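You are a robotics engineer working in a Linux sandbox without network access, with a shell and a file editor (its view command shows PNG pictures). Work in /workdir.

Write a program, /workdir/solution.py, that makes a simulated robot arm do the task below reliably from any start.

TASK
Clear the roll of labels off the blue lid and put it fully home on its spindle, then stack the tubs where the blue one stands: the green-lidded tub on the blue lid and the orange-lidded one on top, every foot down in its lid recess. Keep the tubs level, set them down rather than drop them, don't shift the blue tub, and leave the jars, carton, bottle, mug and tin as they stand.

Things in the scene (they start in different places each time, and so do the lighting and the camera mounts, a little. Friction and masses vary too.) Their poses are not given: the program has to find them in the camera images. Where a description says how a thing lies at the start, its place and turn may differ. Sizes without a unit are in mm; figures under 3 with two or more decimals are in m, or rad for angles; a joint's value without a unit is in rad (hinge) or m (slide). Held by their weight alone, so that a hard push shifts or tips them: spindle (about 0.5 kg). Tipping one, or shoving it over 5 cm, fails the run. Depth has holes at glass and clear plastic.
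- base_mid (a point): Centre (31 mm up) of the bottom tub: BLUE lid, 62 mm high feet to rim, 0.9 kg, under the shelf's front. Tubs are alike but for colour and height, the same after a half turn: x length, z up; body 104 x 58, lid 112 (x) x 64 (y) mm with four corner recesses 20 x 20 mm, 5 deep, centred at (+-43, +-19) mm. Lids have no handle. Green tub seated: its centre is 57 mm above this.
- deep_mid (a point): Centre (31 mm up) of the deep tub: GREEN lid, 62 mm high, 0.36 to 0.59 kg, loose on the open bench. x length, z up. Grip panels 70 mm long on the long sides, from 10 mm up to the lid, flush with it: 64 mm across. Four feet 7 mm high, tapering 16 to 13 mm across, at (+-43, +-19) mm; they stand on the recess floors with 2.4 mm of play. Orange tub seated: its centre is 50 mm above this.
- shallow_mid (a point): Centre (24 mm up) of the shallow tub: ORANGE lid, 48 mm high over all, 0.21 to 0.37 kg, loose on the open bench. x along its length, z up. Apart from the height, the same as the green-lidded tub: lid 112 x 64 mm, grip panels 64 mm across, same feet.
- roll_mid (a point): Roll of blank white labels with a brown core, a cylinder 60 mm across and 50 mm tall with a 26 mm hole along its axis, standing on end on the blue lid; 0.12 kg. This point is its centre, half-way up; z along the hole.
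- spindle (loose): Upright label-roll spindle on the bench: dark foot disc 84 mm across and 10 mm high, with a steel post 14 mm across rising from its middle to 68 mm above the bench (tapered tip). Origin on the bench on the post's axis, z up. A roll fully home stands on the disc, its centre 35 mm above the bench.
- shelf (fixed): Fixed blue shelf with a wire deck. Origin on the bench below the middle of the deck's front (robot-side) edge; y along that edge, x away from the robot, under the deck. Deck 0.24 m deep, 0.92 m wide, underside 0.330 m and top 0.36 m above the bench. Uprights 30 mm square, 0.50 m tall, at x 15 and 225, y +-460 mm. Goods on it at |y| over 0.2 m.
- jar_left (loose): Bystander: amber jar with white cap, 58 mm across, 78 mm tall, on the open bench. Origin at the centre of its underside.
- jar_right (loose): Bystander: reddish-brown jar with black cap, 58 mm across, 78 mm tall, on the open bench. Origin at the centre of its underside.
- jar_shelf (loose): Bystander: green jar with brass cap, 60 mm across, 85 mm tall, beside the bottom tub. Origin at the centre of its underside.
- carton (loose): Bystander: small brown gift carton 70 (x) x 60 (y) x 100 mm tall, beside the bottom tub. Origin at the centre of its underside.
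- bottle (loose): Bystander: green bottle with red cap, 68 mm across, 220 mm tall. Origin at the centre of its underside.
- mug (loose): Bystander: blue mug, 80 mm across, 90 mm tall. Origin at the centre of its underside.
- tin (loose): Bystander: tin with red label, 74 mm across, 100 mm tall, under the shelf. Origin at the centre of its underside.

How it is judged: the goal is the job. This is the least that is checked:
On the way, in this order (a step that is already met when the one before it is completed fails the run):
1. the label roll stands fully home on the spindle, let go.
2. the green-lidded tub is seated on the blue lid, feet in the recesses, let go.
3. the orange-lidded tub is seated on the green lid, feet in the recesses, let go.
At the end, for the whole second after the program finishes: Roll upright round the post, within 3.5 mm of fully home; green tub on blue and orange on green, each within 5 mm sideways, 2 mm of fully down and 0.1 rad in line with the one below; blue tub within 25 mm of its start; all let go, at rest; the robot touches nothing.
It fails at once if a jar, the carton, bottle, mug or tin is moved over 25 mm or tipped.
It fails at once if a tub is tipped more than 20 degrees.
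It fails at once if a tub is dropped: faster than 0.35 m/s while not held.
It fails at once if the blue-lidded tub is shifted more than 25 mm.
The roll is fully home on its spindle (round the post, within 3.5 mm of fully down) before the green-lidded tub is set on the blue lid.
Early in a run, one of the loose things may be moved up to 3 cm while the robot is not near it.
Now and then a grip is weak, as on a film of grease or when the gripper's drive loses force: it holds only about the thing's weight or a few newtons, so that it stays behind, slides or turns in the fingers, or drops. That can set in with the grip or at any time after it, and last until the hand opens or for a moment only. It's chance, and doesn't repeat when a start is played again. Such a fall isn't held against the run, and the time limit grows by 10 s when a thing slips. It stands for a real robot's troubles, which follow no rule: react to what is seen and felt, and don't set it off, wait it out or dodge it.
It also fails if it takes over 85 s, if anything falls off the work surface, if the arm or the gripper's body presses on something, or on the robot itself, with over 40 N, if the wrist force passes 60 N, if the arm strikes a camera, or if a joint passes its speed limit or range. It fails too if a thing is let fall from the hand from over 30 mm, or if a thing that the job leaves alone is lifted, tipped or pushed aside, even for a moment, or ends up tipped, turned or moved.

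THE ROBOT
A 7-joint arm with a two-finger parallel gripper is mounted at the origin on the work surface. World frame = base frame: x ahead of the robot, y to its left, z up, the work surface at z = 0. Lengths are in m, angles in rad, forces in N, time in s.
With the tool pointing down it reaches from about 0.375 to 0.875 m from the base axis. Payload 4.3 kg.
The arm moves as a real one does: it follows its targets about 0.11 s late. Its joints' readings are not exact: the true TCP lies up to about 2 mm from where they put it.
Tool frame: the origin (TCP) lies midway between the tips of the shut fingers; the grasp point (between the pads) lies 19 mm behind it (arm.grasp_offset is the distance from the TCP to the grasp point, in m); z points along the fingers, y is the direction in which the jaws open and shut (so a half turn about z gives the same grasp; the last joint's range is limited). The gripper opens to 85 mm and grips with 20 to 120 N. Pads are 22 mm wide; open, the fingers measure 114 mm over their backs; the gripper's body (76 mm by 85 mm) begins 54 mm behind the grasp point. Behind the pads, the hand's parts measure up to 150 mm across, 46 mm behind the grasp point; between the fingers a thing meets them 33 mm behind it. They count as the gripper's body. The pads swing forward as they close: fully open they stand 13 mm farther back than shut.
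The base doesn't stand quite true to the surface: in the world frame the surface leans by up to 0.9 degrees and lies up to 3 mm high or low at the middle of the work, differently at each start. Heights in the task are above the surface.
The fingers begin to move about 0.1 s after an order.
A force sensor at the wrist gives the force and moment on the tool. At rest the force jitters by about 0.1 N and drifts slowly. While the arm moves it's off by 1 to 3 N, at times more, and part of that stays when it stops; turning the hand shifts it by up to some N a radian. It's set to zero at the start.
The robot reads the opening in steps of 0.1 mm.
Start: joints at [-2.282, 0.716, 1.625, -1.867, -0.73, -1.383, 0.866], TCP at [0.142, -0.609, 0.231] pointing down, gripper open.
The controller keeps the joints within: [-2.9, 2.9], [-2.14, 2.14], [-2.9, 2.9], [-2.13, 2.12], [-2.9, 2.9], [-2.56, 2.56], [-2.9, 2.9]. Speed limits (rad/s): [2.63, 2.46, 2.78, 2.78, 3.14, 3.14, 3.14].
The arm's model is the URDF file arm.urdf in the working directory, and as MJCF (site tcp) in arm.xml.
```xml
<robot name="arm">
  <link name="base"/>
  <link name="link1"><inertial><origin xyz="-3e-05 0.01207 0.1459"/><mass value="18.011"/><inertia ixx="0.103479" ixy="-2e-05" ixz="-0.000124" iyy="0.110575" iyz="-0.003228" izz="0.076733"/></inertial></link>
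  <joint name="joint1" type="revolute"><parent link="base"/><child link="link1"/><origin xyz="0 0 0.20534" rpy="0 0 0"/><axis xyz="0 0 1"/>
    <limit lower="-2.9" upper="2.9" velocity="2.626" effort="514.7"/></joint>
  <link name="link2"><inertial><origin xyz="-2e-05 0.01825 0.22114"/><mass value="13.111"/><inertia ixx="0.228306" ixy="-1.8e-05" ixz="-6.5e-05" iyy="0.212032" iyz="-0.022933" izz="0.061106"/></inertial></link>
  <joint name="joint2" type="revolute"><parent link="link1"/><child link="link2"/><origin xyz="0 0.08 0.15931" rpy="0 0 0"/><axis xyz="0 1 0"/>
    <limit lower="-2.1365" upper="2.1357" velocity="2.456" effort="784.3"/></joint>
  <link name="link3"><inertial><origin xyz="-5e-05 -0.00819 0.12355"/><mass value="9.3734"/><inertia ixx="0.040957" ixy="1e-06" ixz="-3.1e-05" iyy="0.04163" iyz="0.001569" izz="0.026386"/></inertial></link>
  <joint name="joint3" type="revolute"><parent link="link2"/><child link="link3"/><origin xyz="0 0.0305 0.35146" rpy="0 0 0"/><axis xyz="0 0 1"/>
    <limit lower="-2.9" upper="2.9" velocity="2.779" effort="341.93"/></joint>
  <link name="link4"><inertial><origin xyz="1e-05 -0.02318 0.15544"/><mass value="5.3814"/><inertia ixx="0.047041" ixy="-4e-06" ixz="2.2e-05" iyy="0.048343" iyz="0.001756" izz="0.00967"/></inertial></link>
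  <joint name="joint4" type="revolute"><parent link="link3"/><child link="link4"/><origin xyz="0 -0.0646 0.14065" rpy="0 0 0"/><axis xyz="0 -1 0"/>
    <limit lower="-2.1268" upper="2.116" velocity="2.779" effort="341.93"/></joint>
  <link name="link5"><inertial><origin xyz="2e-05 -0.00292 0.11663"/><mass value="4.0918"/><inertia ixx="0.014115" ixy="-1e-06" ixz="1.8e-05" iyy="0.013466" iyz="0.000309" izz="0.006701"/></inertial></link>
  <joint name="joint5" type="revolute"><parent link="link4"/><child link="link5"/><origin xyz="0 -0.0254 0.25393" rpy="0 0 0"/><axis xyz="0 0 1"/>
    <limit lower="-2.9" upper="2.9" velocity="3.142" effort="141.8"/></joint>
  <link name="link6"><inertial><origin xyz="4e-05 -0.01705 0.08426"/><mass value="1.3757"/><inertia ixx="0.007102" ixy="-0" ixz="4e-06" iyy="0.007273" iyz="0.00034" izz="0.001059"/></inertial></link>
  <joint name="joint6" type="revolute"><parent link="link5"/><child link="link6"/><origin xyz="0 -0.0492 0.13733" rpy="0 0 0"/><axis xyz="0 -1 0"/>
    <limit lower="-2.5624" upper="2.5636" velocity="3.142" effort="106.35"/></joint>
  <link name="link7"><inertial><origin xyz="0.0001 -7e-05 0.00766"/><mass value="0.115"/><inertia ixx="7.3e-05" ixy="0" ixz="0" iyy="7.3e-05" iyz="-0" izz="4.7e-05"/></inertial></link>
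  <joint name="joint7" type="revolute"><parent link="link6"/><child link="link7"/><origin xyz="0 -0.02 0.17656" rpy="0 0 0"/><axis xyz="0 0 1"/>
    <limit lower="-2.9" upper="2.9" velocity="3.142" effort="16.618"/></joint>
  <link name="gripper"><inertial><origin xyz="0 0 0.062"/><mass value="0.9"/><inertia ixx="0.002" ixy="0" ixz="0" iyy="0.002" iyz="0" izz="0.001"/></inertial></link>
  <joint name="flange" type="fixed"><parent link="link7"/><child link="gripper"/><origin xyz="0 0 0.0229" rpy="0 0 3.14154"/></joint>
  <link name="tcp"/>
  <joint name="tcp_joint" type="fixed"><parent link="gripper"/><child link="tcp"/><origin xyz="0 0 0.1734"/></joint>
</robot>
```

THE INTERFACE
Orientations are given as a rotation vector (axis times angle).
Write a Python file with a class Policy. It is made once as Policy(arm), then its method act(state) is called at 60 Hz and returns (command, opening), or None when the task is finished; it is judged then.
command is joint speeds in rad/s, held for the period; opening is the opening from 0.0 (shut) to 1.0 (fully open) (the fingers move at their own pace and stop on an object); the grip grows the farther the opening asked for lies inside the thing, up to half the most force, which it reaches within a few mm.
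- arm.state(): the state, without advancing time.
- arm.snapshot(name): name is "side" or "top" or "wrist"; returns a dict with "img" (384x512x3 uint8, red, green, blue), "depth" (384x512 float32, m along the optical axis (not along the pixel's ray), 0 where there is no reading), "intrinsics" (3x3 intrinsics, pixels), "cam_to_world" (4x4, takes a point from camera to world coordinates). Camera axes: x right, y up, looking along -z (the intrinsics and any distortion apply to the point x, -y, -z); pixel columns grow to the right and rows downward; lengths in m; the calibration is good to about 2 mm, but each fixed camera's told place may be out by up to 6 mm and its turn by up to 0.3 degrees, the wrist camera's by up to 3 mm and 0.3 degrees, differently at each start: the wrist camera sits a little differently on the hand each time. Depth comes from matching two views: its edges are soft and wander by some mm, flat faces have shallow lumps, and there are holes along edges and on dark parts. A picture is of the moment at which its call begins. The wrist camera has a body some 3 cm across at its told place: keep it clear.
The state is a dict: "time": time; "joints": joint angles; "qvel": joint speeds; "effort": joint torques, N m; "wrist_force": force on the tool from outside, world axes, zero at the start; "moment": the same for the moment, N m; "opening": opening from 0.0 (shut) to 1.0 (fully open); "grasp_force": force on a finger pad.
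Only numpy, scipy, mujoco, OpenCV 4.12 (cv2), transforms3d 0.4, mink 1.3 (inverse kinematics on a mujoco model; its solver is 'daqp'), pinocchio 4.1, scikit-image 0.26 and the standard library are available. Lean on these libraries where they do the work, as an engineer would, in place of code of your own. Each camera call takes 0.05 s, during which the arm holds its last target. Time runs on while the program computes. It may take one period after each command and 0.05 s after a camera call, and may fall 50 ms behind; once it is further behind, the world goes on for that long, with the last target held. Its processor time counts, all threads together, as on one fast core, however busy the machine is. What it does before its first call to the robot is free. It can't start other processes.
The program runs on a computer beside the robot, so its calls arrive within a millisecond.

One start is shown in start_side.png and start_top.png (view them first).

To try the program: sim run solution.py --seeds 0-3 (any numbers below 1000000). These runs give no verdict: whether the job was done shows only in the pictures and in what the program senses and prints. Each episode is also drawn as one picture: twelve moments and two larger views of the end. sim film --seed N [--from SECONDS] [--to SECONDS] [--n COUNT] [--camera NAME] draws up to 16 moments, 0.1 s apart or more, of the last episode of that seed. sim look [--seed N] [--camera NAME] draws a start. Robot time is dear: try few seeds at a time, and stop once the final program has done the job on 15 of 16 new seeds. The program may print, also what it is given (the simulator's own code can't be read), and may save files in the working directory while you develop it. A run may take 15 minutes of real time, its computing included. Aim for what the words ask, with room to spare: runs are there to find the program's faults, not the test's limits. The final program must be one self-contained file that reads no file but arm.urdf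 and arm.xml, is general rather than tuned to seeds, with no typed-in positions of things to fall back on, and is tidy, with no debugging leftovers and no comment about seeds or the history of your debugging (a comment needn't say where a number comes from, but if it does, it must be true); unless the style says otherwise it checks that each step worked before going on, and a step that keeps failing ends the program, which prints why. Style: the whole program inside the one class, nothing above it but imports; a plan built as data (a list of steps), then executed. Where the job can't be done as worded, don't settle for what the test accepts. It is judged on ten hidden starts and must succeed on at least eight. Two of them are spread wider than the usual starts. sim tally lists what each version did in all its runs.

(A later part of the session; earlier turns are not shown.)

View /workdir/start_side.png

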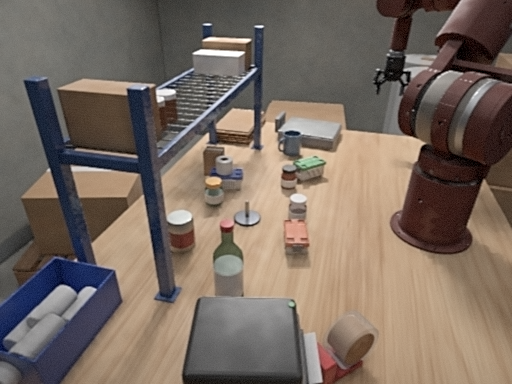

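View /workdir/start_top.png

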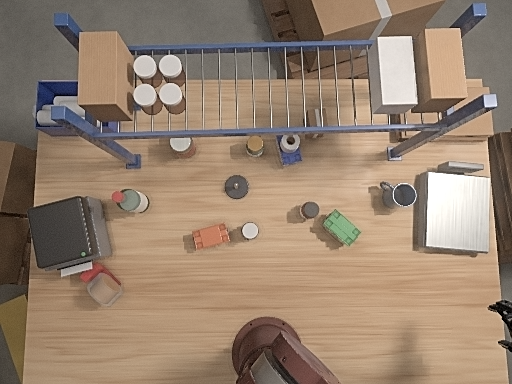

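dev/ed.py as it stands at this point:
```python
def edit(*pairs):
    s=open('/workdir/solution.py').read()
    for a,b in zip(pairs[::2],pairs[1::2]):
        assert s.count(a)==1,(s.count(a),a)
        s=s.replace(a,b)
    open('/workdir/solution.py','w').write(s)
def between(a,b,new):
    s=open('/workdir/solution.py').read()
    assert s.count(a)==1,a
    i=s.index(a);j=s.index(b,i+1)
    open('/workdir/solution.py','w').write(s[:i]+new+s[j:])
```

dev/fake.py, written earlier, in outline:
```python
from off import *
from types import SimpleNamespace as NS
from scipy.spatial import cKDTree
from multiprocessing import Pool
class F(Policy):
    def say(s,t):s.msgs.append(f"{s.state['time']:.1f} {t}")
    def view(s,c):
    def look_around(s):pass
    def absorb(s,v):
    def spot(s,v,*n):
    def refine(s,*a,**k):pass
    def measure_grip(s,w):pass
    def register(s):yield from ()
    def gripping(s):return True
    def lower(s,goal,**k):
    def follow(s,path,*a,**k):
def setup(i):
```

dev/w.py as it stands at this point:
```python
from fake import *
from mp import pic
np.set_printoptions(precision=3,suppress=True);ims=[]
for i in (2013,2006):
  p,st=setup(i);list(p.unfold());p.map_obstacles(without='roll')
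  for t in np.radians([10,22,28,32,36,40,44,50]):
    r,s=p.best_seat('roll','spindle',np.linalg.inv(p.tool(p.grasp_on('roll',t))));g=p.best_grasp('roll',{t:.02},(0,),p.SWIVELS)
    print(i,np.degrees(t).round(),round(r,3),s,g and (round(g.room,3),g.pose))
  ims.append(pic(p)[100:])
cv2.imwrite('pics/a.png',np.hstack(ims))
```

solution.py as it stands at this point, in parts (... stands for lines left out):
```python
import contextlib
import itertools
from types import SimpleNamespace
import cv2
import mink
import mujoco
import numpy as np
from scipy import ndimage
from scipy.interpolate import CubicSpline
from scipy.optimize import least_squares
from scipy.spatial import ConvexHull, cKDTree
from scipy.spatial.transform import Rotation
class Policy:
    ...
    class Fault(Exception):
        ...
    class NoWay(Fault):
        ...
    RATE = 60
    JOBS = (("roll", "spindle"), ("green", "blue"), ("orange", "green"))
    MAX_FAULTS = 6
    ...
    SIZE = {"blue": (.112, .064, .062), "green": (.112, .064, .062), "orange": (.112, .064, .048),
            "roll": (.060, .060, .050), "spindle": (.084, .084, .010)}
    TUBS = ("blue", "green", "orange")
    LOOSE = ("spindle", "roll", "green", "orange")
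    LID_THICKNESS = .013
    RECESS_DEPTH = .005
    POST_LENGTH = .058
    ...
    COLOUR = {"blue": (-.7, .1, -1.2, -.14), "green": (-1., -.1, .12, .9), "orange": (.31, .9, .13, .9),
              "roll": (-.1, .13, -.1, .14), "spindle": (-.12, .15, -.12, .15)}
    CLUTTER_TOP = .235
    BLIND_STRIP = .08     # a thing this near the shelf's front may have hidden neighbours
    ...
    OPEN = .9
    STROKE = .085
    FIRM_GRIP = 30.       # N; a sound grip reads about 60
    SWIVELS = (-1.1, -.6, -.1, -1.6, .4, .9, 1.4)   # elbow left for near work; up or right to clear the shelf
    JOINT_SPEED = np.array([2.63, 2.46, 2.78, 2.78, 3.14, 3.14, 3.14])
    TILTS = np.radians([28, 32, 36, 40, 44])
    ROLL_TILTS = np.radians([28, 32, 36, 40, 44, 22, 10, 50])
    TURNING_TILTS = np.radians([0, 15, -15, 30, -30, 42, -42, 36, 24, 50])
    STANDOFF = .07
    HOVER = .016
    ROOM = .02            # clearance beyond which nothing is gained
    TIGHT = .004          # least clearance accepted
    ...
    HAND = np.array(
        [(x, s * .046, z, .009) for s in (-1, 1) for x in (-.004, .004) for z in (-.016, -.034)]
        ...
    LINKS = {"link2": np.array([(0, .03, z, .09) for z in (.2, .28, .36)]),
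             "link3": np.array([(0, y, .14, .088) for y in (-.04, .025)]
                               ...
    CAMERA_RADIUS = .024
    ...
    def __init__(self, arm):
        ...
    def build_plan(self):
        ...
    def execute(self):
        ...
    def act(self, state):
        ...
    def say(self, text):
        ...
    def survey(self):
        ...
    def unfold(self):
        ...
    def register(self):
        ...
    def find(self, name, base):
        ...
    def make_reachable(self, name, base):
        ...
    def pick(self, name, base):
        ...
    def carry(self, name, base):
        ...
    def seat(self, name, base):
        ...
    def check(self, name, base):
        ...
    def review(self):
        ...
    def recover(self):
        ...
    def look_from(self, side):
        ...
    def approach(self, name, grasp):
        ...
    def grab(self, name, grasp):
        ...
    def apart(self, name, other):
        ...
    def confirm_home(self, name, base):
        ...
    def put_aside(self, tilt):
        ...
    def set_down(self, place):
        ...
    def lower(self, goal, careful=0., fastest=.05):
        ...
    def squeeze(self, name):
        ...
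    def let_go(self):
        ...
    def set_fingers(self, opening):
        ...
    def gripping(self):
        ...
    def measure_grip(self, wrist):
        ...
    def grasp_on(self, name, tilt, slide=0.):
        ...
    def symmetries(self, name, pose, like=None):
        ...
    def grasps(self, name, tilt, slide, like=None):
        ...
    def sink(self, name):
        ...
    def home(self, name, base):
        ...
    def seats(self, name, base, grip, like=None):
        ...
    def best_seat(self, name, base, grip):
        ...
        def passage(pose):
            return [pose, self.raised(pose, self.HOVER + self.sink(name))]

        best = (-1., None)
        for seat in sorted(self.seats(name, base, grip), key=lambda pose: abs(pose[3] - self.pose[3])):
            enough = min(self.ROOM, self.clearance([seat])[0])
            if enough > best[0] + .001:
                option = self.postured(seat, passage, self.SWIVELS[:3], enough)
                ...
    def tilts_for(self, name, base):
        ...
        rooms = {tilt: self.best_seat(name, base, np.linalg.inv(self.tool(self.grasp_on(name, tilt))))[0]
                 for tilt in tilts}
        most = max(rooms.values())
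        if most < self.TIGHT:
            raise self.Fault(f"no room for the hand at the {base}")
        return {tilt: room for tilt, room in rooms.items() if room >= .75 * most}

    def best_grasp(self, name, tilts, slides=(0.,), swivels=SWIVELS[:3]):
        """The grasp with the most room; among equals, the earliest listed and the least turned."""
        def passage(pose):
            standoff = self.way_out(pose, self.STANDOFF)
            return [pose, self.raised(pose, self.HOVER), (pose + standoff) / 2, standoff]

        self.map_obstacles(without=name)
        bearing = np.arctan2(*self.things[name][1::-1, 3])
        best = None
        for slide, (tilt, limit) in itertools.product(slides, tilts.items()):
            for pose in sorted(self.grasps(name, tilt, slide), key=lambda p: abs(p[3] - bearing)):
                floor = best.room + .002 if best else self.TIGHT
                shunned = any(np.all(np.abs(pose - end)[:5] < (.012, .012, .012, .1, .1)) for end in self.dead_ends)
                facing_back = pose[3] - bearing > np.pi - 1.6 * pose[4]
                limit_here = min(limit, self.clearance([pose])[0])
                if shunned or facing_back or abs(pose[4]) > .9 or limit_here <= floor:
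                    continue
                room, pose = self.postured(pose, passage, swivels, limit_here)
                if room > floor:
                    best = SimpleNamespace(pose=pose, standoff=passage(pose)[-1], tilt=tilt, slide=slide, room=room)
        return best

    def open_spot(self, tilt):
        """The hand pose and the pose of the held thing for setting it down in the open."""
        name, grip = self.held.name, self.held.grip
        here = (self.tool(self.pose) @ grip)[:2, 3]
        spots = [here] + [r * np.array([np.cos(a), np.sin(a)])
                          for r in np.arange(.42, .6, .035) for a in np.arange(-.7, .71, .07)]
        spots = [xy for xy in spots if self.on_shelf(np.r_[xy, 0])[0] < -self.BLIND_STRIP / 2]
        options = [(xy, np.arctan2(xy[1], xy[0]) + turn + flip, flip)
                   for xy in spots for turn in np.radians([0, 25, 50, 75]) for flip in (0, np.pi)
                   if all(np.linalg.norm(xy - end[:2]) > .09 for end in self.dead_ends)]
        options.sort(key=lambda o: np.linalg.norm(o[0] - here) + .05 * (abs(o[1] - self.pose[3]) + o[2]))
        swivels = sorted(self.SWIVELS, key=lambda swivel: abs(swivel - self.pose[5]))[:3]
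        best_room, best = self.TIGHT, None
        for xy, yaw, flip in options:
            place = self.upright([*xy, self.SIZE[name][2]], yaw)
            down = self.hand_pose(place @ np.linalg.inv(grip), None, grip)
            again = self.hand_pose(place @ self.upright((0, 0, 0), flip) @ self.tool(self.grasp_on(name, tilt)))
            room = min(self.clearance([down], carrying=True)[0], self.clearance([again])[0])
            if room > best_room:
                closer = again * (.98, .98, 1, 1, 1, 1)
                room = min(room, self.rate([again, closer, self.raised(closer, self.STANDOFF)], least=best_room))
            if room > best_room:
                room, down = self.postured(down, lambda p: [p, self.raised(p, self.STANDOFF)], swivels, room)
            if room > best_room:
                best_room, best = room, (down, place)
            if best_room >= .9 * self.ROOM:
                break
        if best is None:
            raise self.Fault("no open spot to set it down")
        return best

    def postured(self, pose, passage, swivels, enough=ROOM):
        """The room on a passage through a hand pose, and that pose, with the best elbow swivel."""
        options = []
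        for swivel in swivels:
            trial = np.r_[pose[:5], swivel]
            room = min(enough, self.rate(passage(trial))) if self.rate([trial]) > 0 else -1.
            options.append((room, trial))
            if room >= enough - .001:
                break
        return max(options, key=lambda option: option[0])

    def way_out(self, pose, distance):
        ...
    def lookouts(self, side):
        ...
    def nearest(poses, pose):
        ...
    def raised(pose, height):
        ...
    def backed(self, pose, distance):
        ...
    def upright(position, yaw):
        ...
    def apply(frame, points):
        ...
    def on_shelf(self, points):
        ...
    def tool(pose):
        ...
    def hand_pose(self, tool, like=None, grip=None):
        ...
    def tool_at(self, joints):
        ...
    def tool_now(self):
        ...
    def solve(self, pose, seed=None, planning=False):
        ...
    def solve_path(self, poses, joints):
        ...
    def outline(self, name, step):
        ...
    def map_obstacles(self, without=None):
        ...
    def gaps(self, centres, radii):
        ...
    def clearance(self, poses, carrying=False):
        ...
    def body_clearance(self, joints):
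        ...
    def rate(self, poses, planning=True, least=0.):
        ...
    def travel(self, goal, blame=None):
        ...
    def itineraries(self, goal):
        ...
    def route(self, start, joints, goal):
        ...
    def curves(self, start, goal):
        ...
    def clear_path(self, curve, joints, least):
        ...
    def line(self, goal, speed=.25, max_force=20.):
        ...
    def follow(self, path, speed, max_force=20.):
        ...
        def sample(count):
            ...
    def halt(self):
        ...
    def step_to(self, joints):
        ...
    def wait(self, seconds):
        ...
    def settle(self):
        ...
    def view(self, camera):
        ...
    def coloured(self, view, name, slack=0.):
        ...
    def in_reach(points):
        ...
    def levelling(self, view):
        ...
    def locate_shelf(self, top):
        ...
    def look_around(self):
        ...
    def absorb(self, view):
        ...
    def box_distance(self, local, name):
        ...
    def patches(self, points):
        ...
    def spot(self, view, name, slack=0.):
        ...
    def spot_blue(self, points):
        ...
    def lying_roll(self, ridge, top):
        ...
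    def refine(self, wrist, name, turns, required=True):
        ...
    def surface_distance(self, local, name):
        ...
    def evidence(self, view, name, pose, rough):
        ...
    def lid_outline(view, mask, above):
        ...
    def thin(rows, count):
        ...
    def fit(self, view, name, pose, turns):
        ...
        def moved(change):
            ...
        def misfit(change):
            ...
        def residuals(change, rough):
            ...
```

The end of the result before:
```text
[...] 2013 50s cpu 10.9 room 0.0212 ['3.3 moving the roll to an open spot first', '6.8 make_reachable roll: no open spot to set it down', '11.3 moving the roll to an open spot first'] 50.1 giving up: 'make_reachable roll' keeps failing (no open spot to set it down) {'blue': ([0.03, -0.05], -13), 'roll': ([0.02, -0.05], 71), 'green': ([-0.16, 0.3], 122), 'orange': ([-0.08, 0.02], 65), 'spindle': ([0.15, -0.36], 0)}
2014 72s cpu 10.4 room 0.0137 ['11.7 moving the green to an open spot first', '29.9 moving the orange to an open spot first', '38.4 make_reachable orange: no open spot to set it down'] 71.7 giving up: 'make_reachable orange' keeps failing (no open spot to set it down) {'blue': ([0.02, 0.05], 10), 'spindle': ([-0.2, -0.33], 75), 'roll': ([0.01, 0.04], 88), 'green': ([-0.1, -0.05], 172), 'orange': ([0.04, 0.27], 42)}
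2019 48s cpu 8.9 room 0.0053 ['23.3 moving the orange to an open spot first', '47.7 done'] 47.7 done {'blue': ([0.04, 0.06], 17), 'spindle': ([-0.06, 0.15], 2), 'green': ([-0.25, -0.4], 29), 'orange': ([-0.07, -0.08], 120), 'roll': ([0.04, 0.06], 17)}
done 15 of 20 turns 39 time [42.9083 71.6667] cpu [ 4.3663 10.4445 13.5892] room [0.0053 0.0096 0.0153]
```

```bash
cd /workdir/dev; python - <<'E'
from ed import *
between('''    def open_spot(self, tilt):''','''    def postured''','''    def open_spot(self, tilt):
        """The hand pose and the pose of the held thing for setting it down where this tilt can regrasp it."""
        def regrasp(pose):
            closer = pose * (.99, .99, 1, 1, 1, 1)
            return [closer, self.raised(closer, self.STANDOFF)]

        name, grip = self.held.name, self.held.grip
        here = (self.tool(self.pose) @ grip)[:2, 3]
        spots = [here] + [r * np.array([np.cos(a), np.sin(a)])
                          for r in np.arange(.39, .63, .035) for a in np.arange(-.91, .92, .07)]
        spots = [xy for xy in spots if self.on_shelf(np.r_[xy, 0])[0] < -self.BLIND_STRIP / 2
                 and self.obstacles.query([*xy, .02])[0] > self.SIZE[name][1] / 2 + self.TIGHT
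                 and all(np.linalg.norm(xy - end[:2]) > .09 for end in self.dead_ends)]
        options = [(xy, np.arctan2(xy[1], xy[0]) + turn + flip, flip)
                   for xy in spots for turn in np.radians([0, 25, 50, 75, 100, -25, -50]) for flip in (0, np.pi)]
        options.sort(key=lambda o: np.linalg.norm(o[0] - here) + .05 * (abs(o[1] - self.pose[3]) + o[2]))
        swivels = sorted(self.SWIVELS, key=lambda swivel: abs(swivel - self.pose[5]))[:3]
        best_room, best = self.TIGHT, None
        for tried, (xy, yaw, flip) in enumerate(options):
            place = self.upright([*xy, self.SIZE[name][2]], yaw)
            down = self.hand_pose(place @ np.linalg.inv(grip), None, grip)
            again = self.hand_pose(place @ self.upright((0, 0, 0), flip) @ self.tool(self.grasp_on(name, tilt)))
            room = min(self.ROOM, self.clearance([down], carrying=True)[0], self.clearance([again])[0])
            if room > best_room:
                room, _ = self.postured(again, regrasp, self.SWIVELS[:4], room)
            if room > best_room:
                room, down = self.postured(down, lambda p: [p, self.raised(p, self.STANDOFF)], swivels, room)
            if room > best_room:
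                best_room, best = room, (down, place)
            if best_room >= (.9 if tried < 200 else .6) * self.ROOM:
                break
        if best is None:
            raise self.Fault("no open spot to set it down")
        return best

''')
edit('swivels=SWIVELS[:3]):','swivels=SWIVELS[:4]):',
'self.postured(seat, passage, self.SWIVELS[:3], enough)','self.postured(seat, passage, self.SWIVELS[:4], enough)')
E
cat > w.py <<'E'
from fake import *
p,st=setup(0);rng=np.random.default_rng(0);R=[]
for k in range(6000):
    pose=np.r_[rng.uniform(.35,.65),rng.uniform(-.3,.3),rng.uniform(.02,.3),rng.uniform(-1.2,2.5),rng.uniform(0,.9),rng.choice(p.SWIVELS)]
    T=p.tool(pose);w=T[:3,3]-.373*T[:3,2];R.append((np.linalg.norm(w-(0,0,.365)),pose[5],p.solve(pose) is not None,p.solve(pose,None,True) is not None))
R=np.array(R)
for s in p.SWIVELS:print(s,[R[(R[:,1]==s)&(R[:,k]>0),0].min().round(3) for k in (2,3)])
E
python w.py;time OMP_NUM_THREADS=1 OPENBLAS_NUM_THREADS=1 timeout 1800 python fake.py 2000 2020
```

```text
-1.1 [np.float64(0.317), np.float64(0.335)]
-0.6 [np.float64(0.338), np.float64(0.362)]
-0.1 [np.float64(0.396), np.float64(0.408)]
-1.6 [np.float64(0.317), np.float64(0.336)]
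0.4 [np.float64(0.436), np.float64(0.456)]
0.9 [np.float64(0.485), np.float64(0.491)]
1.4 [np.float64(0.496), np.float64(0.56)]
2003 52s cpu 10.0 room 0.0092 ['13.5 moving the green to an open spot first', '32.7 moving the orange to an open spot first', '51.9 done'] 51.9 done {'blue': ([0.03, 0.07], 13), 'spindle': ([-0.17, -0.29], 155), 'roll': ([0.01, 0.06], 106), 'orange': ([-0.1, 0.01], 128), 'green': ([0.13, 0.32], 30)}
2004 17s cpu 2.3 room 0.0205 ['13.8 make_reachable green: no grasp is both clear and within reach', '14.3 make_reachable green: no grasp is both clear and within reach', '14.8 make_reachable green: no grasp is both clear and within reach'] 16.8 giving up: 'make_reachable green' keeps failing (no grasp is both clear and within reach) {'blue': ([0.02, -0.04], -11), 'spindle': ([-0.13, 0.02], 91), 'roll': ([0.02, -0.05], 84), 'orange': ([-0.11, 0.31], 34), 'green': ([0.13, -0.35], 35)}
2006 33s cpu 7.3 room 0.0122 ['2.1 moving the roll to an open spot first', '29.7 make_reachable orange: no grasp is both clear and within reach', '30.2 make_reachable orange: no grasp is both clear and within reach'] 32.7 giving up: 'make_reachable orange' keeps failing (no grasp is both clear and within reach) {'blue': ([0.03, -0.02], -16), 'spindle': ([-0.07, -0.15], 7), 'roll': ([0.01, -0.03], 77), 'green': ([-0.07, 0.22], 57), 'orange': ([0.06, -0.31], -42)}
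2007 54s cpu 6.7 room 0.0089 ['21.5 moving the orange to an open spot first', '33.6 carry orange: no clear way there', '36.9 moving the orange to an open spot first'] 53.9 done {'blue': ([0.03, 0.08], -7), 'spindle': ([-0.13, -0.23], 178), 'roll': ([0.01, 0.09], 83), 'green': ([-0.16, 0.27], 72), 'orange': ([-0.09, -0.05], 25)}
2013 57s cpu 9.4 room 0.0149 ['3.3 moving the roll to an open spot first', '20.1 moving the green to an open spot first', '38.1 moving the orange to an open spot first'] 57.2 done {'blue': ([0.03, -0.05], -13), 'roll': ([0.02, -0.05], 71), 'green': ([-0.16, 0.3], 122), 'orange': ([-0.08, 0.02], 65), 'spindle': ([0.15, -0.36], 0)}
2014 55s cpu 8.0 room 0.0137 ['11.7 moving the green to an open spot first', '29.0 moving the orange to an open spot first', '55.5 done'] 55.5 done {'blue': ([0.02, 0.05], 10), 'spindle': ([-0.2, -0.33], 75), 'roll': ([0.01, 0.04], 88), 'green': ([-0.1, -0.05], 172), 'orange': ([0.04, 0.27], 42)}
done 18 of 20 turns 26 time [43.2333 57.2   ] cpu [3.9945 8.1731 9.9576] room [0.0053 0.0092 0.015 ]

real	0m33.470s
user	1m50.772s
sys	0m0.653s
```

```bash
cd /workdir/dev; export OMP_NUM_THREADS=1 OPENBLAS_NUM_THREADS=1; python fake.py 0 120 | cut -c1-420; python fake.py 2020 2140 | sed 's/no grasp is both clear and within reach/NOGRASP/g; s/moving the \(\w*\) to an open spot first/mv \1/g; s/make_reachable/mr/g' | cut -c1-420
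```

```text
done 120 of 120 turns 128 time [37.6583 49.1667] cpu [2.7804 3.6351 4.6847] room [0.0054 0.014  0.0175]
2020 24s cpu 4.5 room 0.0193 ['20.8 mr orange: NOGRASP', '21.3 mr orange: NOGRASP', '21.8 mr orange: NOGRASP'] 23.8 giving up: 'mr orange' keeps failing (NOGRASP) {'blue': ([0.03, -0.06], -10), 'roll': ([0.02, -0.06], 83), 'spindle': ([-0.23, 0.2], 40), 'green': ([-0.08, 0.06], 164), 'orange': ([0.05, -0.3], 37)}
2022 17s cpu 2.8 room 0.0182 ['14.0 mr green: NOGRASP', '14.5 mr green: NOGRASP', '15.0 mr green: NOGRASP'] 17.0 giving up: 'mr green' keeps failing (NOGRASP) {'blue': ([0.02, 0.01], -17), 'roll': ([0.02, 0.01], 75), 'spindle': ([-0.18, 0.11], 136), 'green': ([0.07, -0.36], 53), 'orange': ([-0.24, 0.29], 119)}
2023 24s cpu 10.2 room 0.0221 ['21.4 mv orange', '21.4 mr orange: no clear way there', '21.9 mv orange'] 24.4 giving up: 'mr orange' keeps failing (NOGRASP) {'blue': ([0.03, 0.07], 13), 'roll': ([0.01, 0.06], 106), 'spindle': ([-0.17, -0.2], 20), 'green': ([-0.04, -0.28], 160), 'orange': ([0.11, 0.3], 113)}
2026 17s cpu 5.6 room 0.0207 ['3.0 mr roll: no room for the hand at the spindle', '5.7 mr roll: no room for the hand at the spindle', '8.3 mr roll: no room for the hand at the spindle'] 16.7 giving up: 'mr roll' keeps failing (no room for the hand at the spindle) {'blue': ([0.03, -0.02], -16), 'roll': ([0.01, -0.03], 77), 'spindle': ([0.13, -0.32], 117), 'green': ([-0.0, -0.31], 95), 'orange': ([-0.16, 0.18], 143)}
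2027 39s cpu 5.1 room 0.0145 ['13.9 mv green', '36.4 mr orange: NOGRASP', '36.9 mr orange: NOGRASP'] 39.4 giving up: 'mr orange' keeps failing (NOGRASP) {'blue': ([0.03, 0.08], -7), 'roll': ([0.01, 0.09], 83), 'spindle': ([-0.09, -0.34], 174), 'green': ([-0.05, 0.32], 38), 'orange': ([0.04, -0.26], 130)}
2033 15s cpu 1.2 room 0.0272 ['12.3 mr green: NOGRASP', '12.8 mr green: NOGRASP', '13.3 mr green: NOGRASP'] 15.3 giving up: 'mr green' keeps failing (NOGRASP) {'blue': ([0.03, -0.05], -13), 'roll': ([0.02, -0.05], 71), 'spindle': ([-0.09, 0.27], 15), 'green': ([0.1, -0.26], 42), 'orange': ([0.02, 0.13], 5)}
2034 15s cpu 1.7 room 0.0234 ['12.2 mr green: NOGRASP', '12.7 mr green: NOGRASP', '13.2 mr green: NOGRASP'] 15.2 giving up: 'mr green' keeps failing (NOGRASP) {'blue': ([0.02, 0.05], 10), 'roll': ([0.01, 0.04], 88), 'spindle': ([-0.11, -0.01], 105), 'green': ([0.04, 0.32], 97), 'orange': ([-0.07, -0.34], 86)}
2039 17s cpu 1.8 room 0.0154 ['14.0 mr green: NOGRASP', '14.5 mr green: NOGRASP', '15.0 mr green: NOGRASP'] 17.0 giving up: 'mr green' keeps failing (NOGRASP) {'blue': ([0.04, 0.06], 17), 'roll': ([0.04, 0.06], 17), 'spindle': ([-0.18, -0.28], 121), 'green': ([0.1, 0.29], 58), 'orange': ([-0.07, 0.24], 58)}
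2040 24s cpu 1.7 room 0.0252 ['21.0 mr orange: NOGRASP', '21.5 mr orange: NOGRASP', '22.0 mr orange: NOGRASP'] 24.0 giving up: 'mr orange' keeps failing (NOGRASP) {'blue': ([0.03, -0.06], -10), 'roll': ([0.02, -0.06], 83), 'spindle': ([-0.06, 0.05], 8), 'green': ([-0.1, -0.33], 16), 'orange': ([0.07, -0.34], 40)}
2043 28s cpu 3.2 room 0.0145 ['24.7 mr orange: NOGRASP', '25.2 mr orange: NOGRASP', '25.7 mr orange: NOGRASP'] 27.7 giving up: 'mr orange' keeps failing (NOGRASP) {'blue': ([0.03, 0.07], 13), 'roll': ([0.01, 0.06], 106), 'spindle': ([-0.01, 0.32], 83), 'green': ([-0.06, -0.23], 35), 'orange': ([0.1, 0.37], 124)}
2044 16s cpu 1.7 room 0.0205 ['12.9 mr green: NOGRASP', '13.4 mr green: NOGRASP', '13.9 mr green: NOGRASP'] 15.9 giving up: 'mr green' keeps failing (NOGRASP) {'blue': ([0.02, -0.04], -11), 'roll': ([0.02, -0.05], 84), 'spindle': ([-0.11, 0.24], 32), 'green': ([0.09, -0.35], 113), 'orange': ([-0.16, 0.07], 86)}
2046 15s cpu 2.2 room 0.0207 ['11.7 mr green: NOGRASP', '12.2 mr green: NOGRASP', '12.7 mr green: NOGRASP'] 14.7 giving up: 'mr green' keeps failing (NOGRASP) {'blue': ([0.03, -0.02], -16), 'roll': ([0.01, -0.03], 77), 'spindle': ([-0.11, 0.17], 79), 'green': ([-0.07, -0.22], 142), 'orange': ([0.07, -0.28], 43)}
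2049 24s cpu 2.9 room 0.0216 ['21.1 mr orange: NOGRASP', '21.6 mr orange: NOGRASP', '22.1 mr orange: NOGRASP'] 24.0 giving up: 'mr orange' keeps failing (NOGRASP) {'blue': ([0.03, -0.04], -11), 'roll': ([0.03, -0.03], 67), 'spindle': ([-0.09, 0.03], 176), 'green': ([-0.1, -0.24], 116), 'orange': ([-0.02, 0.22], 79)}
2055 16s cpu 2.7 room 0.0278 ['13.0 mr green: NOGRASP', '13.5 mr green: NOGRASP', '14.0 mr green: NOGRASP'] 16.0 giving up: 'mr green' keeps failing (NOGRASP) {'blue': ([0.03, 0.08], 18), 'roll': ([0.01, 0.08], 110), 'spindle': ([-0.06, -0.09], 111), 'green': ([0.16, 0.29], 171), 'orange': ([-0.05, -0.22], 8)}
2057 16s cpu 2.0 room 0.0217 ['12.8 mr green: NOGRASP', '13.3 mr green: NOGRASP', '13.8 mr green: NOGRASP'] 15.8 giving up: 'mr green' keeps failing (NOGRASP) {'blue': ([0.02, -0.06], -12), 'roll': ([0.01, -0.07], 134), 'spindle': ([-0.19, 0.19], 62), 'green': ([0.07, -0.34], 50), 'orange': ([-0.12, -0.03], 58)}
2060 33s cpu 3.3 room 0.0235 ['11.6 mv green', '29.6 mr orange: NOGRASP', '30.1 mr orange: NOGRASP'] 32.6 giving up: 'mr orange' keeps failing (NOGRASP) {'blue': ([0.03, -0.06], -10), 'roll': ([0.02, -0.06], 83), 'spindle': ([-0.02, 0.16], 91), 'green': ([-0.12, -0.37], 171), 'orange': ([-0.0, -0.32], 99)}
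2062 17s cpu 1.4 room 0.0182 ['13.7 mr green: NOGRASP', '14.2 mr green: NOGRASP', '14.7 mr green: NOGRASP'] 16.7 giving up: 'mr green' keeps failing (NOGRASP) {'blue': ([0.02, 0.01], -17), 'roll': ([0.02, 0.01], 75), 'spindle': ([-0.06, 0.35], 28), 'green': ([0.1, -0.26], 98), 'orange': ([-0.19, 0.2], 137)}
2063 34s cpu 4.9 room 0.0164 ['12.1 mv green', '31.0 mr orange: NOGRASP', '31.5 mr orange: NOGRASP'] 34.0 giving up: 'mr orange' keeps failing (NOGRASP) {'blue': ([0.03, 0.07], 13), 'roll': ([0.01, 0.06], 106), 'spindle': ([-0.01, 0.3], 124), 'green': ([-0.08, -0.24], 104), 'orange': ([0.12, 0.36], 133)}
2064 34s cpu 4.3 room 0.0182 ['12.3 mv green', '30.5 mr orange: NOGRASP', '31.0 mr orange: NOGRASP'] 33.5 giving up: 'mr orange' keeps failing (NOGRASP) {'blue': ([0.02, -0.04], -11), 'roll': ([0.02, -0.05], 84), 'spindle': ([-0.07, 0.25], 72), 'green': ([-0.12, 0.04], 128), 'orange': ([0.12, -0.36], 122)}
2065 16s cpu 2.0 room 0.0260 ['12.9 mr green: NOGRASP', '13.4 mr green: NOGRASP', '13.9 mr green: NOGRASP'] 15.9 giving up: 'mr green' keeps failing (NOGRASP) {'blue': ([0.03, -0.07], 18), 'roll': ([0.02, -0.08], 108), 'spindle': ([-0.07, -0.2], 87), 'green': ([-0.0, 0.31], 111), 'orange': ([-0.2, -0.26], 173)}
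2066 16s cpu 3.8 room 0.0207 ['12.7 mr green: NOGRASP', '13.2 mr green: NOGRASP', '13.7 mr green: NOGRASP'] 15.7 giving up: 'mr green' keeps failing (NOGRASP) {'blue': ([0.03, -0.02], -16), 'roll': ([0.01, -0.03], 77), 'spindle': ([-0.21, 0.21], 139), 'green': ([0.06, -0.3], 150), 'orange': ([-0.08, 0.17], 137)}
2067 37s cpu 4.9 room 0.0120 ['12.7 mv green', '34.5 mr orange: NOGRASP', '35.0 mr orange: NOGRASP'] 37.5 giving up: 'mr orange' keeps failing (NOGRASP) {'blue': ([0.03, 0.08], -7), 'roll': ([0.01, 0.09], 83), 'spindle': ([-0.11, 0.02], 175), 'green': ([-0.07, 0.31], 26), 'orange': ([0.08, -0.34], 115)}
2072 15s cpu 2.8 room 0.0193 ['12.0 mr green: NOGRASP', '12.5 mr green: NOGRASP', '13.0 mr green: NOGRASP'] 15.0 giving up: 'mr green' keeps failing (NOGRASP) {'blue': ([0.04, 0.08], 9), 'roll': ([0.02, 0.07], 101), 'spindle': ([-0.08, -0.0], 83), 'green': ([0.03, 0.34], 107), 'orange': ([-0.07, -0.2], 166)}
2073 16s cpu 1.7 room 0.0260 ['13.4 mr green: NOGRASP', '13.9 mr green: NOGRASP', '14.4 mr green: NOGRASP'] 16.4 giving up: 'mr green' keeps failing (NOGRASP) {'blue': ([0.03, -0.05], -13), 'roll': ([0.02, -0.05], 71), 'spindle': ([-0.0, 0.23], 76), 'green': ([0.03, -0.3], 88), 'orange': ([-0.22, 0.29], 174)}
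2074 17s cpu 2.8 room 0.0234 ['14.4 mr green: NOGRASP', '14.9 mr green: NOGRASP', '15.4 mr green: NOGRASP'] 17.4 giving up: 'mr green' keeps failing (NOGRASP) {'blue': ([0.02, 0.05], 10), 'roll': ([0.01, 0.04], 88), 'spindle': ([-0.03, -0.27], 17), 'green': ([0.05, 0.35], 124), 'orange': ([-0.07, 0.26], 100)}
2076 71s cpu 32.7 room 0.0128 ['7.2 carry roll: no clear way there', '16.1 carry roll: no clear way there', '25.2 carry roll: no clear way there'] 71.2 giving up: 'carry roll' keeps failing (no clear way there) {'blue': ([0.04, -0.09], 15), 'roll': ([0.04, -0.09], 15), 'spindle': ([0.14, 0.38], 109), 'green': ([-0.07, -0.27], 18), 'orange': ([0.05, 0.12], 34)}
2077 16s cpu 2.0 room 0.0217 ['12.8 mr green: NOGRASP', '13.3 mr green: NOGRASP', '13.8 mr green: NOGRASP'] 15.8 giving up: 'mr green' keeps failing (NOGRASP) {'blue': ([0.02, -0.06], -12), 'roll': ([0.01, -0.07], 134), 'spindle': ([-0.18, 0.21], 71), 'green': ([0.09, -0.35], 31), 'orange': ([-0.07, 0.27], 115)}
2082 16s cpu 1.4 room 0.0182 ['12.9 mr green: NOGRASP', '13.4 mr green: NOGRASP', '13.9 mr green: NOGRASP'] 15.9 giving up: 'mr green' keeps failing (NOGRASP) {'blue': ([0.02, 0.01], -17), 'roll': ([0.02, 0.01], 75), 'spindle': ([-0.1, 0.3], 132), 'green': ([0.09, -0.36], 23), 'orange': ([-0.18, 0.16], 92)}
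2083 41s cpu 8.4 room 0.0193 ['11.1 mv green', '37.5 mr orange: NOGRASP', '38.0 mr orange: NOGRASP'] 40.5 giving up: 'mr orange' keeps failing (NOGRASP) {'blue': ([0.03, 0.07], 13), 'roll': ([0.01, 0.06], 106), 'spindle': ([-0.17, -0.19], 176), 'green': ([0.01, -0.23], 154), 'orange': ([0.12, 0.31], 51)}
2084 33s cpu 3.4 room 0.0190 ['12.9 mv green', '30.3 mr orange: NOGRASP', '30.8 mr orange: NOGRASP'] 33.3 giving up: 'mr orange' keeps failing (NOGRASP) {'blue': ([0.02, -0.04], -11), 'roll': ([0.02, -0.05], 84), 'spindle': ([-0.06, 0.35], 156), 'green': ([-0.17, 0.23], 142), 'orange': ([0.11, -0.36], 47)}
2085 15s cpu 2.5 room 0.0260 ['12.5 mr green: NOGRASP', '13.0 mr green: NOGRASP', '13.5 mr green: NOGRASP'] 15.5 giving up: 'mr green' keeps failing (NOGRASP) {'blue': ([0.03, -0.07], 18), 'roll': ([0.02, -0.08], 108), 'spindle': ([-0.11, -0.23], 159), 'green': ([0.05, 0.28], 105), 'orange': ([-0.13, -0.02], 25)}
2087 57s cpu 8.5 room 0.0131 ['7.0 carry roll: no clear way there', '11.5 mv roll', '29.7 mv green'] 56.5 done {'blue': ([0.03, 0.08], -7), 'roll': ([0.01, 0.09], 83), 'spindle': ([0.06, -0.17], 172), 'green': ([-0.03, -0.31], 51), 'orange': ([-0.15, 0.24], 179)}
2088 17s cpu 3.4 room 0.0166 ['13.8 mr green: NOGRASP', '14.3 mr green: NOGRASP', '14.8 mr green: NOGRASP'] 16.8 giving up: 'mr green' keeps failing (NOGRASP) {'blue': ([0.03, -0.01], 2), 'roll': ([0.03, -0.01], 2), 'spindle': ([-0.09, -0.32], 79), 'green': ([-0.01, 0.35], 88), 'orange': ([-0.11, 0.15], 3)}
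2091 25s cpu 4.0 room 0.0193 ['21.8 mr orange: NOGRASP', '22.3 mr orange: NOGRASP', '22.8 mr orange: NOGRASP'] 24.8 giving up: 'mr orange' keeps failing (NOGRASP) {'blue': ([0.03, -0.04], -14), 'roll': ([0.02, -0.04], 82), 'spindle': ([-0.16, 0.03], 19), 'green': ([-0.24, 0.26], 112), 'orange': ([0.05, -0.28], 78)}
2093 17s cpu 1.6 room 0.0272 ['13.6 mr green: NOGRASP', '14.1 mr green: NOGRASP', '14.6 mr green: NOGRASP'] 16.6 giving up: 'mr green' keeps failing (NOGRASP) {'blue': ([0.03, -0.05], -13), 'roll': ([0.02, -0.05], 71), 'spindle': ([-0.08, 0.29], 146), 'green': ([0.12, -0.32], 44), 'orange': ([0.01, 0.19], 4)}
2096 15s cpu 2.6 room 0.0153 ['12.1 mr green: NOGRASP', '12.6 mr green: NOGRASP', '13.1 mr green: NOGRASP'] 15.1 giving up: 'mr green' keeps failing (NOGRASP) {'blue': ([0.04, -0.09], 15), 'roll': ([0.04, -0.09], 15), 'spindle': ([-0.14, -0.28], 141), 'green': ([0.07, 0.11], 93), 'orange': ([0.07, 0.35], 14)}
2097 42s cpu 7.1 room 0.0145 ['25.2 mv orange', '25.2 mr orange: no clear way there', '25.7 mv orange'] 42.1 done {'blue': ([0.02, -0.06], -12), 'roll': ([0.01, -0.07], 134), 'spindle': ([-0.15, 0.03], 42), 'green': ([-0.11, 0.22], 31), 'orange': ([0.07, -0.37], 157)}
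2100 16s cpu 2.2 room 0.0216 ['12.6 mr green: NOGRASP', '13.1 mr green: NOGRASP', '13.6 mr green: NOGRASP'] 15.6 giving up: 'mr green' keeps failing (NOGRASP) {'blue': ([0.03, -0.06], -10), 'roll': ([0.02, -0.06], 83), 'spindle': ([-0.07, 0.1], 154), 'green': ([0.06, -0.33], 94), 'orange': ([-0.11, -0.31], 120)}
2103 16s cpu 10.5 room 0.0221 ['13.3 mv green', '13.3 mr green: no clear way there', '13.8 mv green'] 16.3 giving up: 'mr green' keeps failing (NOGRASP) {'blue': ([0.03, 0.07], 13), 'roll': ([0.01, 0.06], 106), 'spindle': ([-0.14, -0.27], 179), 'green': ([0.13, 0.33], 100), 'orange': ([-0.04, 0.29], 150)}
2106 43s cpu 6.5 room 0.0140 ['11.8 mv green', '40.0 mr orange: NOGRASP', '40.5 mr orange: NOGRASP'] 43.0 giving up: 'mr orange' keeps failing (NOGRASP) {'blue': ([0.03, -0.02], -16), 'roll': ([0.01, -0.03], 77), 'spindle': ([-0.12, 0.16], 134), 'green': ([-0.05, -0.24], 120), 'orange': ([0.14, -0.35], 7)}
2107 16s cpu 2.6 room 0.0217 ['12.7 mr green: NOGRASP', '13.2 mr green: NOGRASP', '13.7 mr green: NOGRASP'] 15.7 giving up: 'mr green' keeps failing (NOGRASP) {'blue': ([0.03, 0.08], -7), 'roll': ([0.01, 0.09], 83), 'spindle': ([-0.03, -0.28], 89), 'green': ([0.08, -0.35], 21), 'orange': ([0.01, 0.32], 69)}
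2108 17s cpu 2.9 room 0.0166 ['13.9 mr green: NOGRASP', '14.4 mr green: NOGRASP', '14.9 mr green: NOGRASP'] 16.9 giving up: 'mr green' keeps failing (NOGRASP) {'blue': ([0.03, -0.01], 2), 'roll': ([0.03, -0.01], 2), 'spindle': ([-0.05, 0.22], 95), 'green': ([-0.02, -0.27], 86), 'orange': ([-0.03, 0.36], 1)}
2110 50s cpu 8.1 room 0.0232 ['22.7 mv orange', '49.6 done'] 49.6 done {'blue': ([0.03, -0.04], 12), 'roll': ([0.02, -0.04], 165), 'spindle': ([-0.02, 0.31], 159), 'green': ([-0.15, -0.05], 65), 'orange': ([0.03, 0.19], 36)}
2114 53s cpu 26.7 room 0.0082 ['14.2 mv green', '19.6 mr green: no clear way to an open spot', '22.9 mv green'] 53.0 giving up: 'mr green' keeps failing (no open spot to set it down) {'blue': ([0.02, 0.05], 10), 'roll': ([0.01, 0.04], 88), 'spindle': ([-0.03, -0.27], 53), 'green': ([0.09, 0.26], 157), 'orange': ([-0.15, -0.3], 133)}
2115 31s cpu 4.3 room 0.0154 ['11.6 mv green', '28.4 mr orange: NOGRASP', '28.9 mr orange: NOGRASP'] 31.4 giving up: 'mr orange' keeps failing (NOGRASP) {'blue': ([0.03, 0.08], 18), 'roll': ([0.01, 0.08], 110), 'spindle': ([-0.05, -0.16], 171), 'green': ([-0.11, -0.03], 4), 'orange': ([0.16, 0.3], 150)}
2118 34s cpu 3.7 room 0.0212 ['11.9 mv green', '31.3 mr orange: NOGRASP', '31.8 mr orange: NOGRASP'] 34.3 giving up: 'mr orange' keeps failing (NOGRASP) {'blue': ([0.02, 0.01], 19), 'roll': ([0.01, 0.0], 103), 'spindle': ([-0.04, 0.22], 160), 'green': ([-0.17, -0.24], 147), 'orange': ([0.09, 0.25], 90)}
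2119 17s cpu 3.2 room 0.0150 ['14.2 mr green: NOGRASP', '14.7 mr green: NOGRASP', '15.2 mr green: NOGRASP'] 17.2 giving up: 'mr green' keeps failing (NOGRASP) {'blue': ([0.04, 0.06], 17), 'roll': ([0.04, 0.06], 17), 'spindle': ([-0.25, -0.29], 39), 'green': ([0.09, 0.28], 5), 'orange': ([-0.13, 0.02], 90)}
2122 16s cpu 2.4 room 0.0182 ['13.0 mr green: NOGRASP', '13.5 mr green: NOGRASP', '14.0 mr green: NOGRASP'] 16.0 giving up: 'mr green' keeps failing (NOGRASP) {'blue': ([0.02, 0.01], -17), 'roll': ([0.02, 0.01], 75), 'spindle': ([-0.08, 0.34], 103), 'green': ([0.08, -0.23], 120), 'orange': ([-0.21, 0.19], 113)}
2123 17s cpu 2.3 room 0.0221 ['13.6 mr green: NOGRASP', '14.1 mr green: NOGRASP', '14.6 mr green: NOGRASP'] 16.6 giving up: 'mr green' keeps failing (NOGRASP) {'blue': ([0.03, 0.07], 13), 'roll': ([0.01, 0.06], 106), 'spindle': ([-0.2, -0.3], 115), 'green': ([0.04, 0.33], 130), 'orange': ([-0.01, -0.26], 29)}
2125 26s cpu 4.2 room 0.0213 ['23.0 mr orange: NOGRASP', '23.5 mr orange: NOGRASP', '24.0 mr orange: NOGRASP'] 26.0 giving up: 'mr orange' keeps failing (NOGRASP) {'blue': ([0.03, -0.07], 18), 'roll': ([0.02, -0.08], 108), 'spindle': ([0.01, 0.28], 74), 'green': ([-0.14, -0.25], 5), 'orange': ([-0.02, 0.08], 91)}
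2126 88s cpu 33.4 room 0.0155 ['3.0 mv roll', '10.8 pick roll: NOGRASP', '11.3 mv roll'] 88.5 giving up: 'pick roll' keeps failing (NOGRASP) {'blue': ([0.03, -0.02], -16), 'roll': ([0.01, -0.03], 77), 'spindle': ([0.01, -0.27], 58), 'green': ([-0.18, 0.18], 60), 'orange': ([-0.01, 0.19], 167)}
2128 17s cpu 4.2 room 0.0166 ['13.6 mr green: NOGRASP', '14.1 mr green: NOGRASP', '14.6 mr green: NOGRASP'] 16.6 giving up: 'mr green' keeps failing (NOGRASP) {'blue': ([0.03, -0.01], 2), 'roll': ([0.03, -0.01], 2), 'spindle': ([-0.02, 0.17], 14), 'green': ([-0.02, -0.35], 108), 'orange': ([0.06, 0.32], 129)}
2132 17s cpu 2.8 room 0.0192 ['14.1 mr green: NOGRASP', '14.6 mr green: NOGRASP', '15.1 mr green: NOGRASP'] 17.1 giving up: 'mr green' keeps failing (NOGRASP) {'blue': ([0.04, 0.08], 9), 'roll': ([0.02, 0.07], 101), 'spindle': ([-0.03, -0.25], 64), 'green': ([0.09, 0.29], 127), 'orange': ([-0.19, -0.27], 10)}
2133 57s cpu 35.1 room 0.0090 ['20.3 mv orange', '24.0 mr orange: no clear way to an open spot', '27.4 mv orange'] 57.3 giving up: 'mr orange' keeps failing (no open spot to set it down) {'blue': ([0.03, -0.05], -13), 'roll': ([0.02, -0.05], 71), 'spindle': ([-0.1, 0.01], 144), 'green': ([-0.17, 0.24], 71), 'orange': ([0.06, -0.33], 125)}
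2134 18s cpu 2.7 room 0.0234 ['14.8 mr green: NOGRASP', '15.3 mr green: NOGRASP', '15.8 mr green: NOGRASP'] 17.8 giving up: 'mr green' keeps failing (NOGRASP) {'blue': ([0.02, 0.05], 10), 'roll': ([0.01, 0.04], 88), 'spindle': ([-0.06, -0.33], 27), 'green': ([0.06, 0.28], 136), 'orange': ([-0.08, 0.25], 42)}
2136 16s cpu 2.7 room 0.0143 ['12.6 mr green: NOGRASP', '13.1 mr green: NOGRASP', '13.6 mr green: NOGRASP'] 15.6 giving up: 'mr green' keeps failing (NOGRASP) {'blue': ([0.04, -0.09], 15), 'roll': ([0.04, -0.09], 15), 'spindle': ([-0.11, -0.23], 8), 'green': ([0.05, 0.33], 99), 'orange': ([-0.11, 0.03], 18)}
done 67 of 120 turns 115 time [34.1833 88.5   ] cpu [ 3.3761  6.5468 35.0736] room [0.0039 0.0119 0.0169]
```

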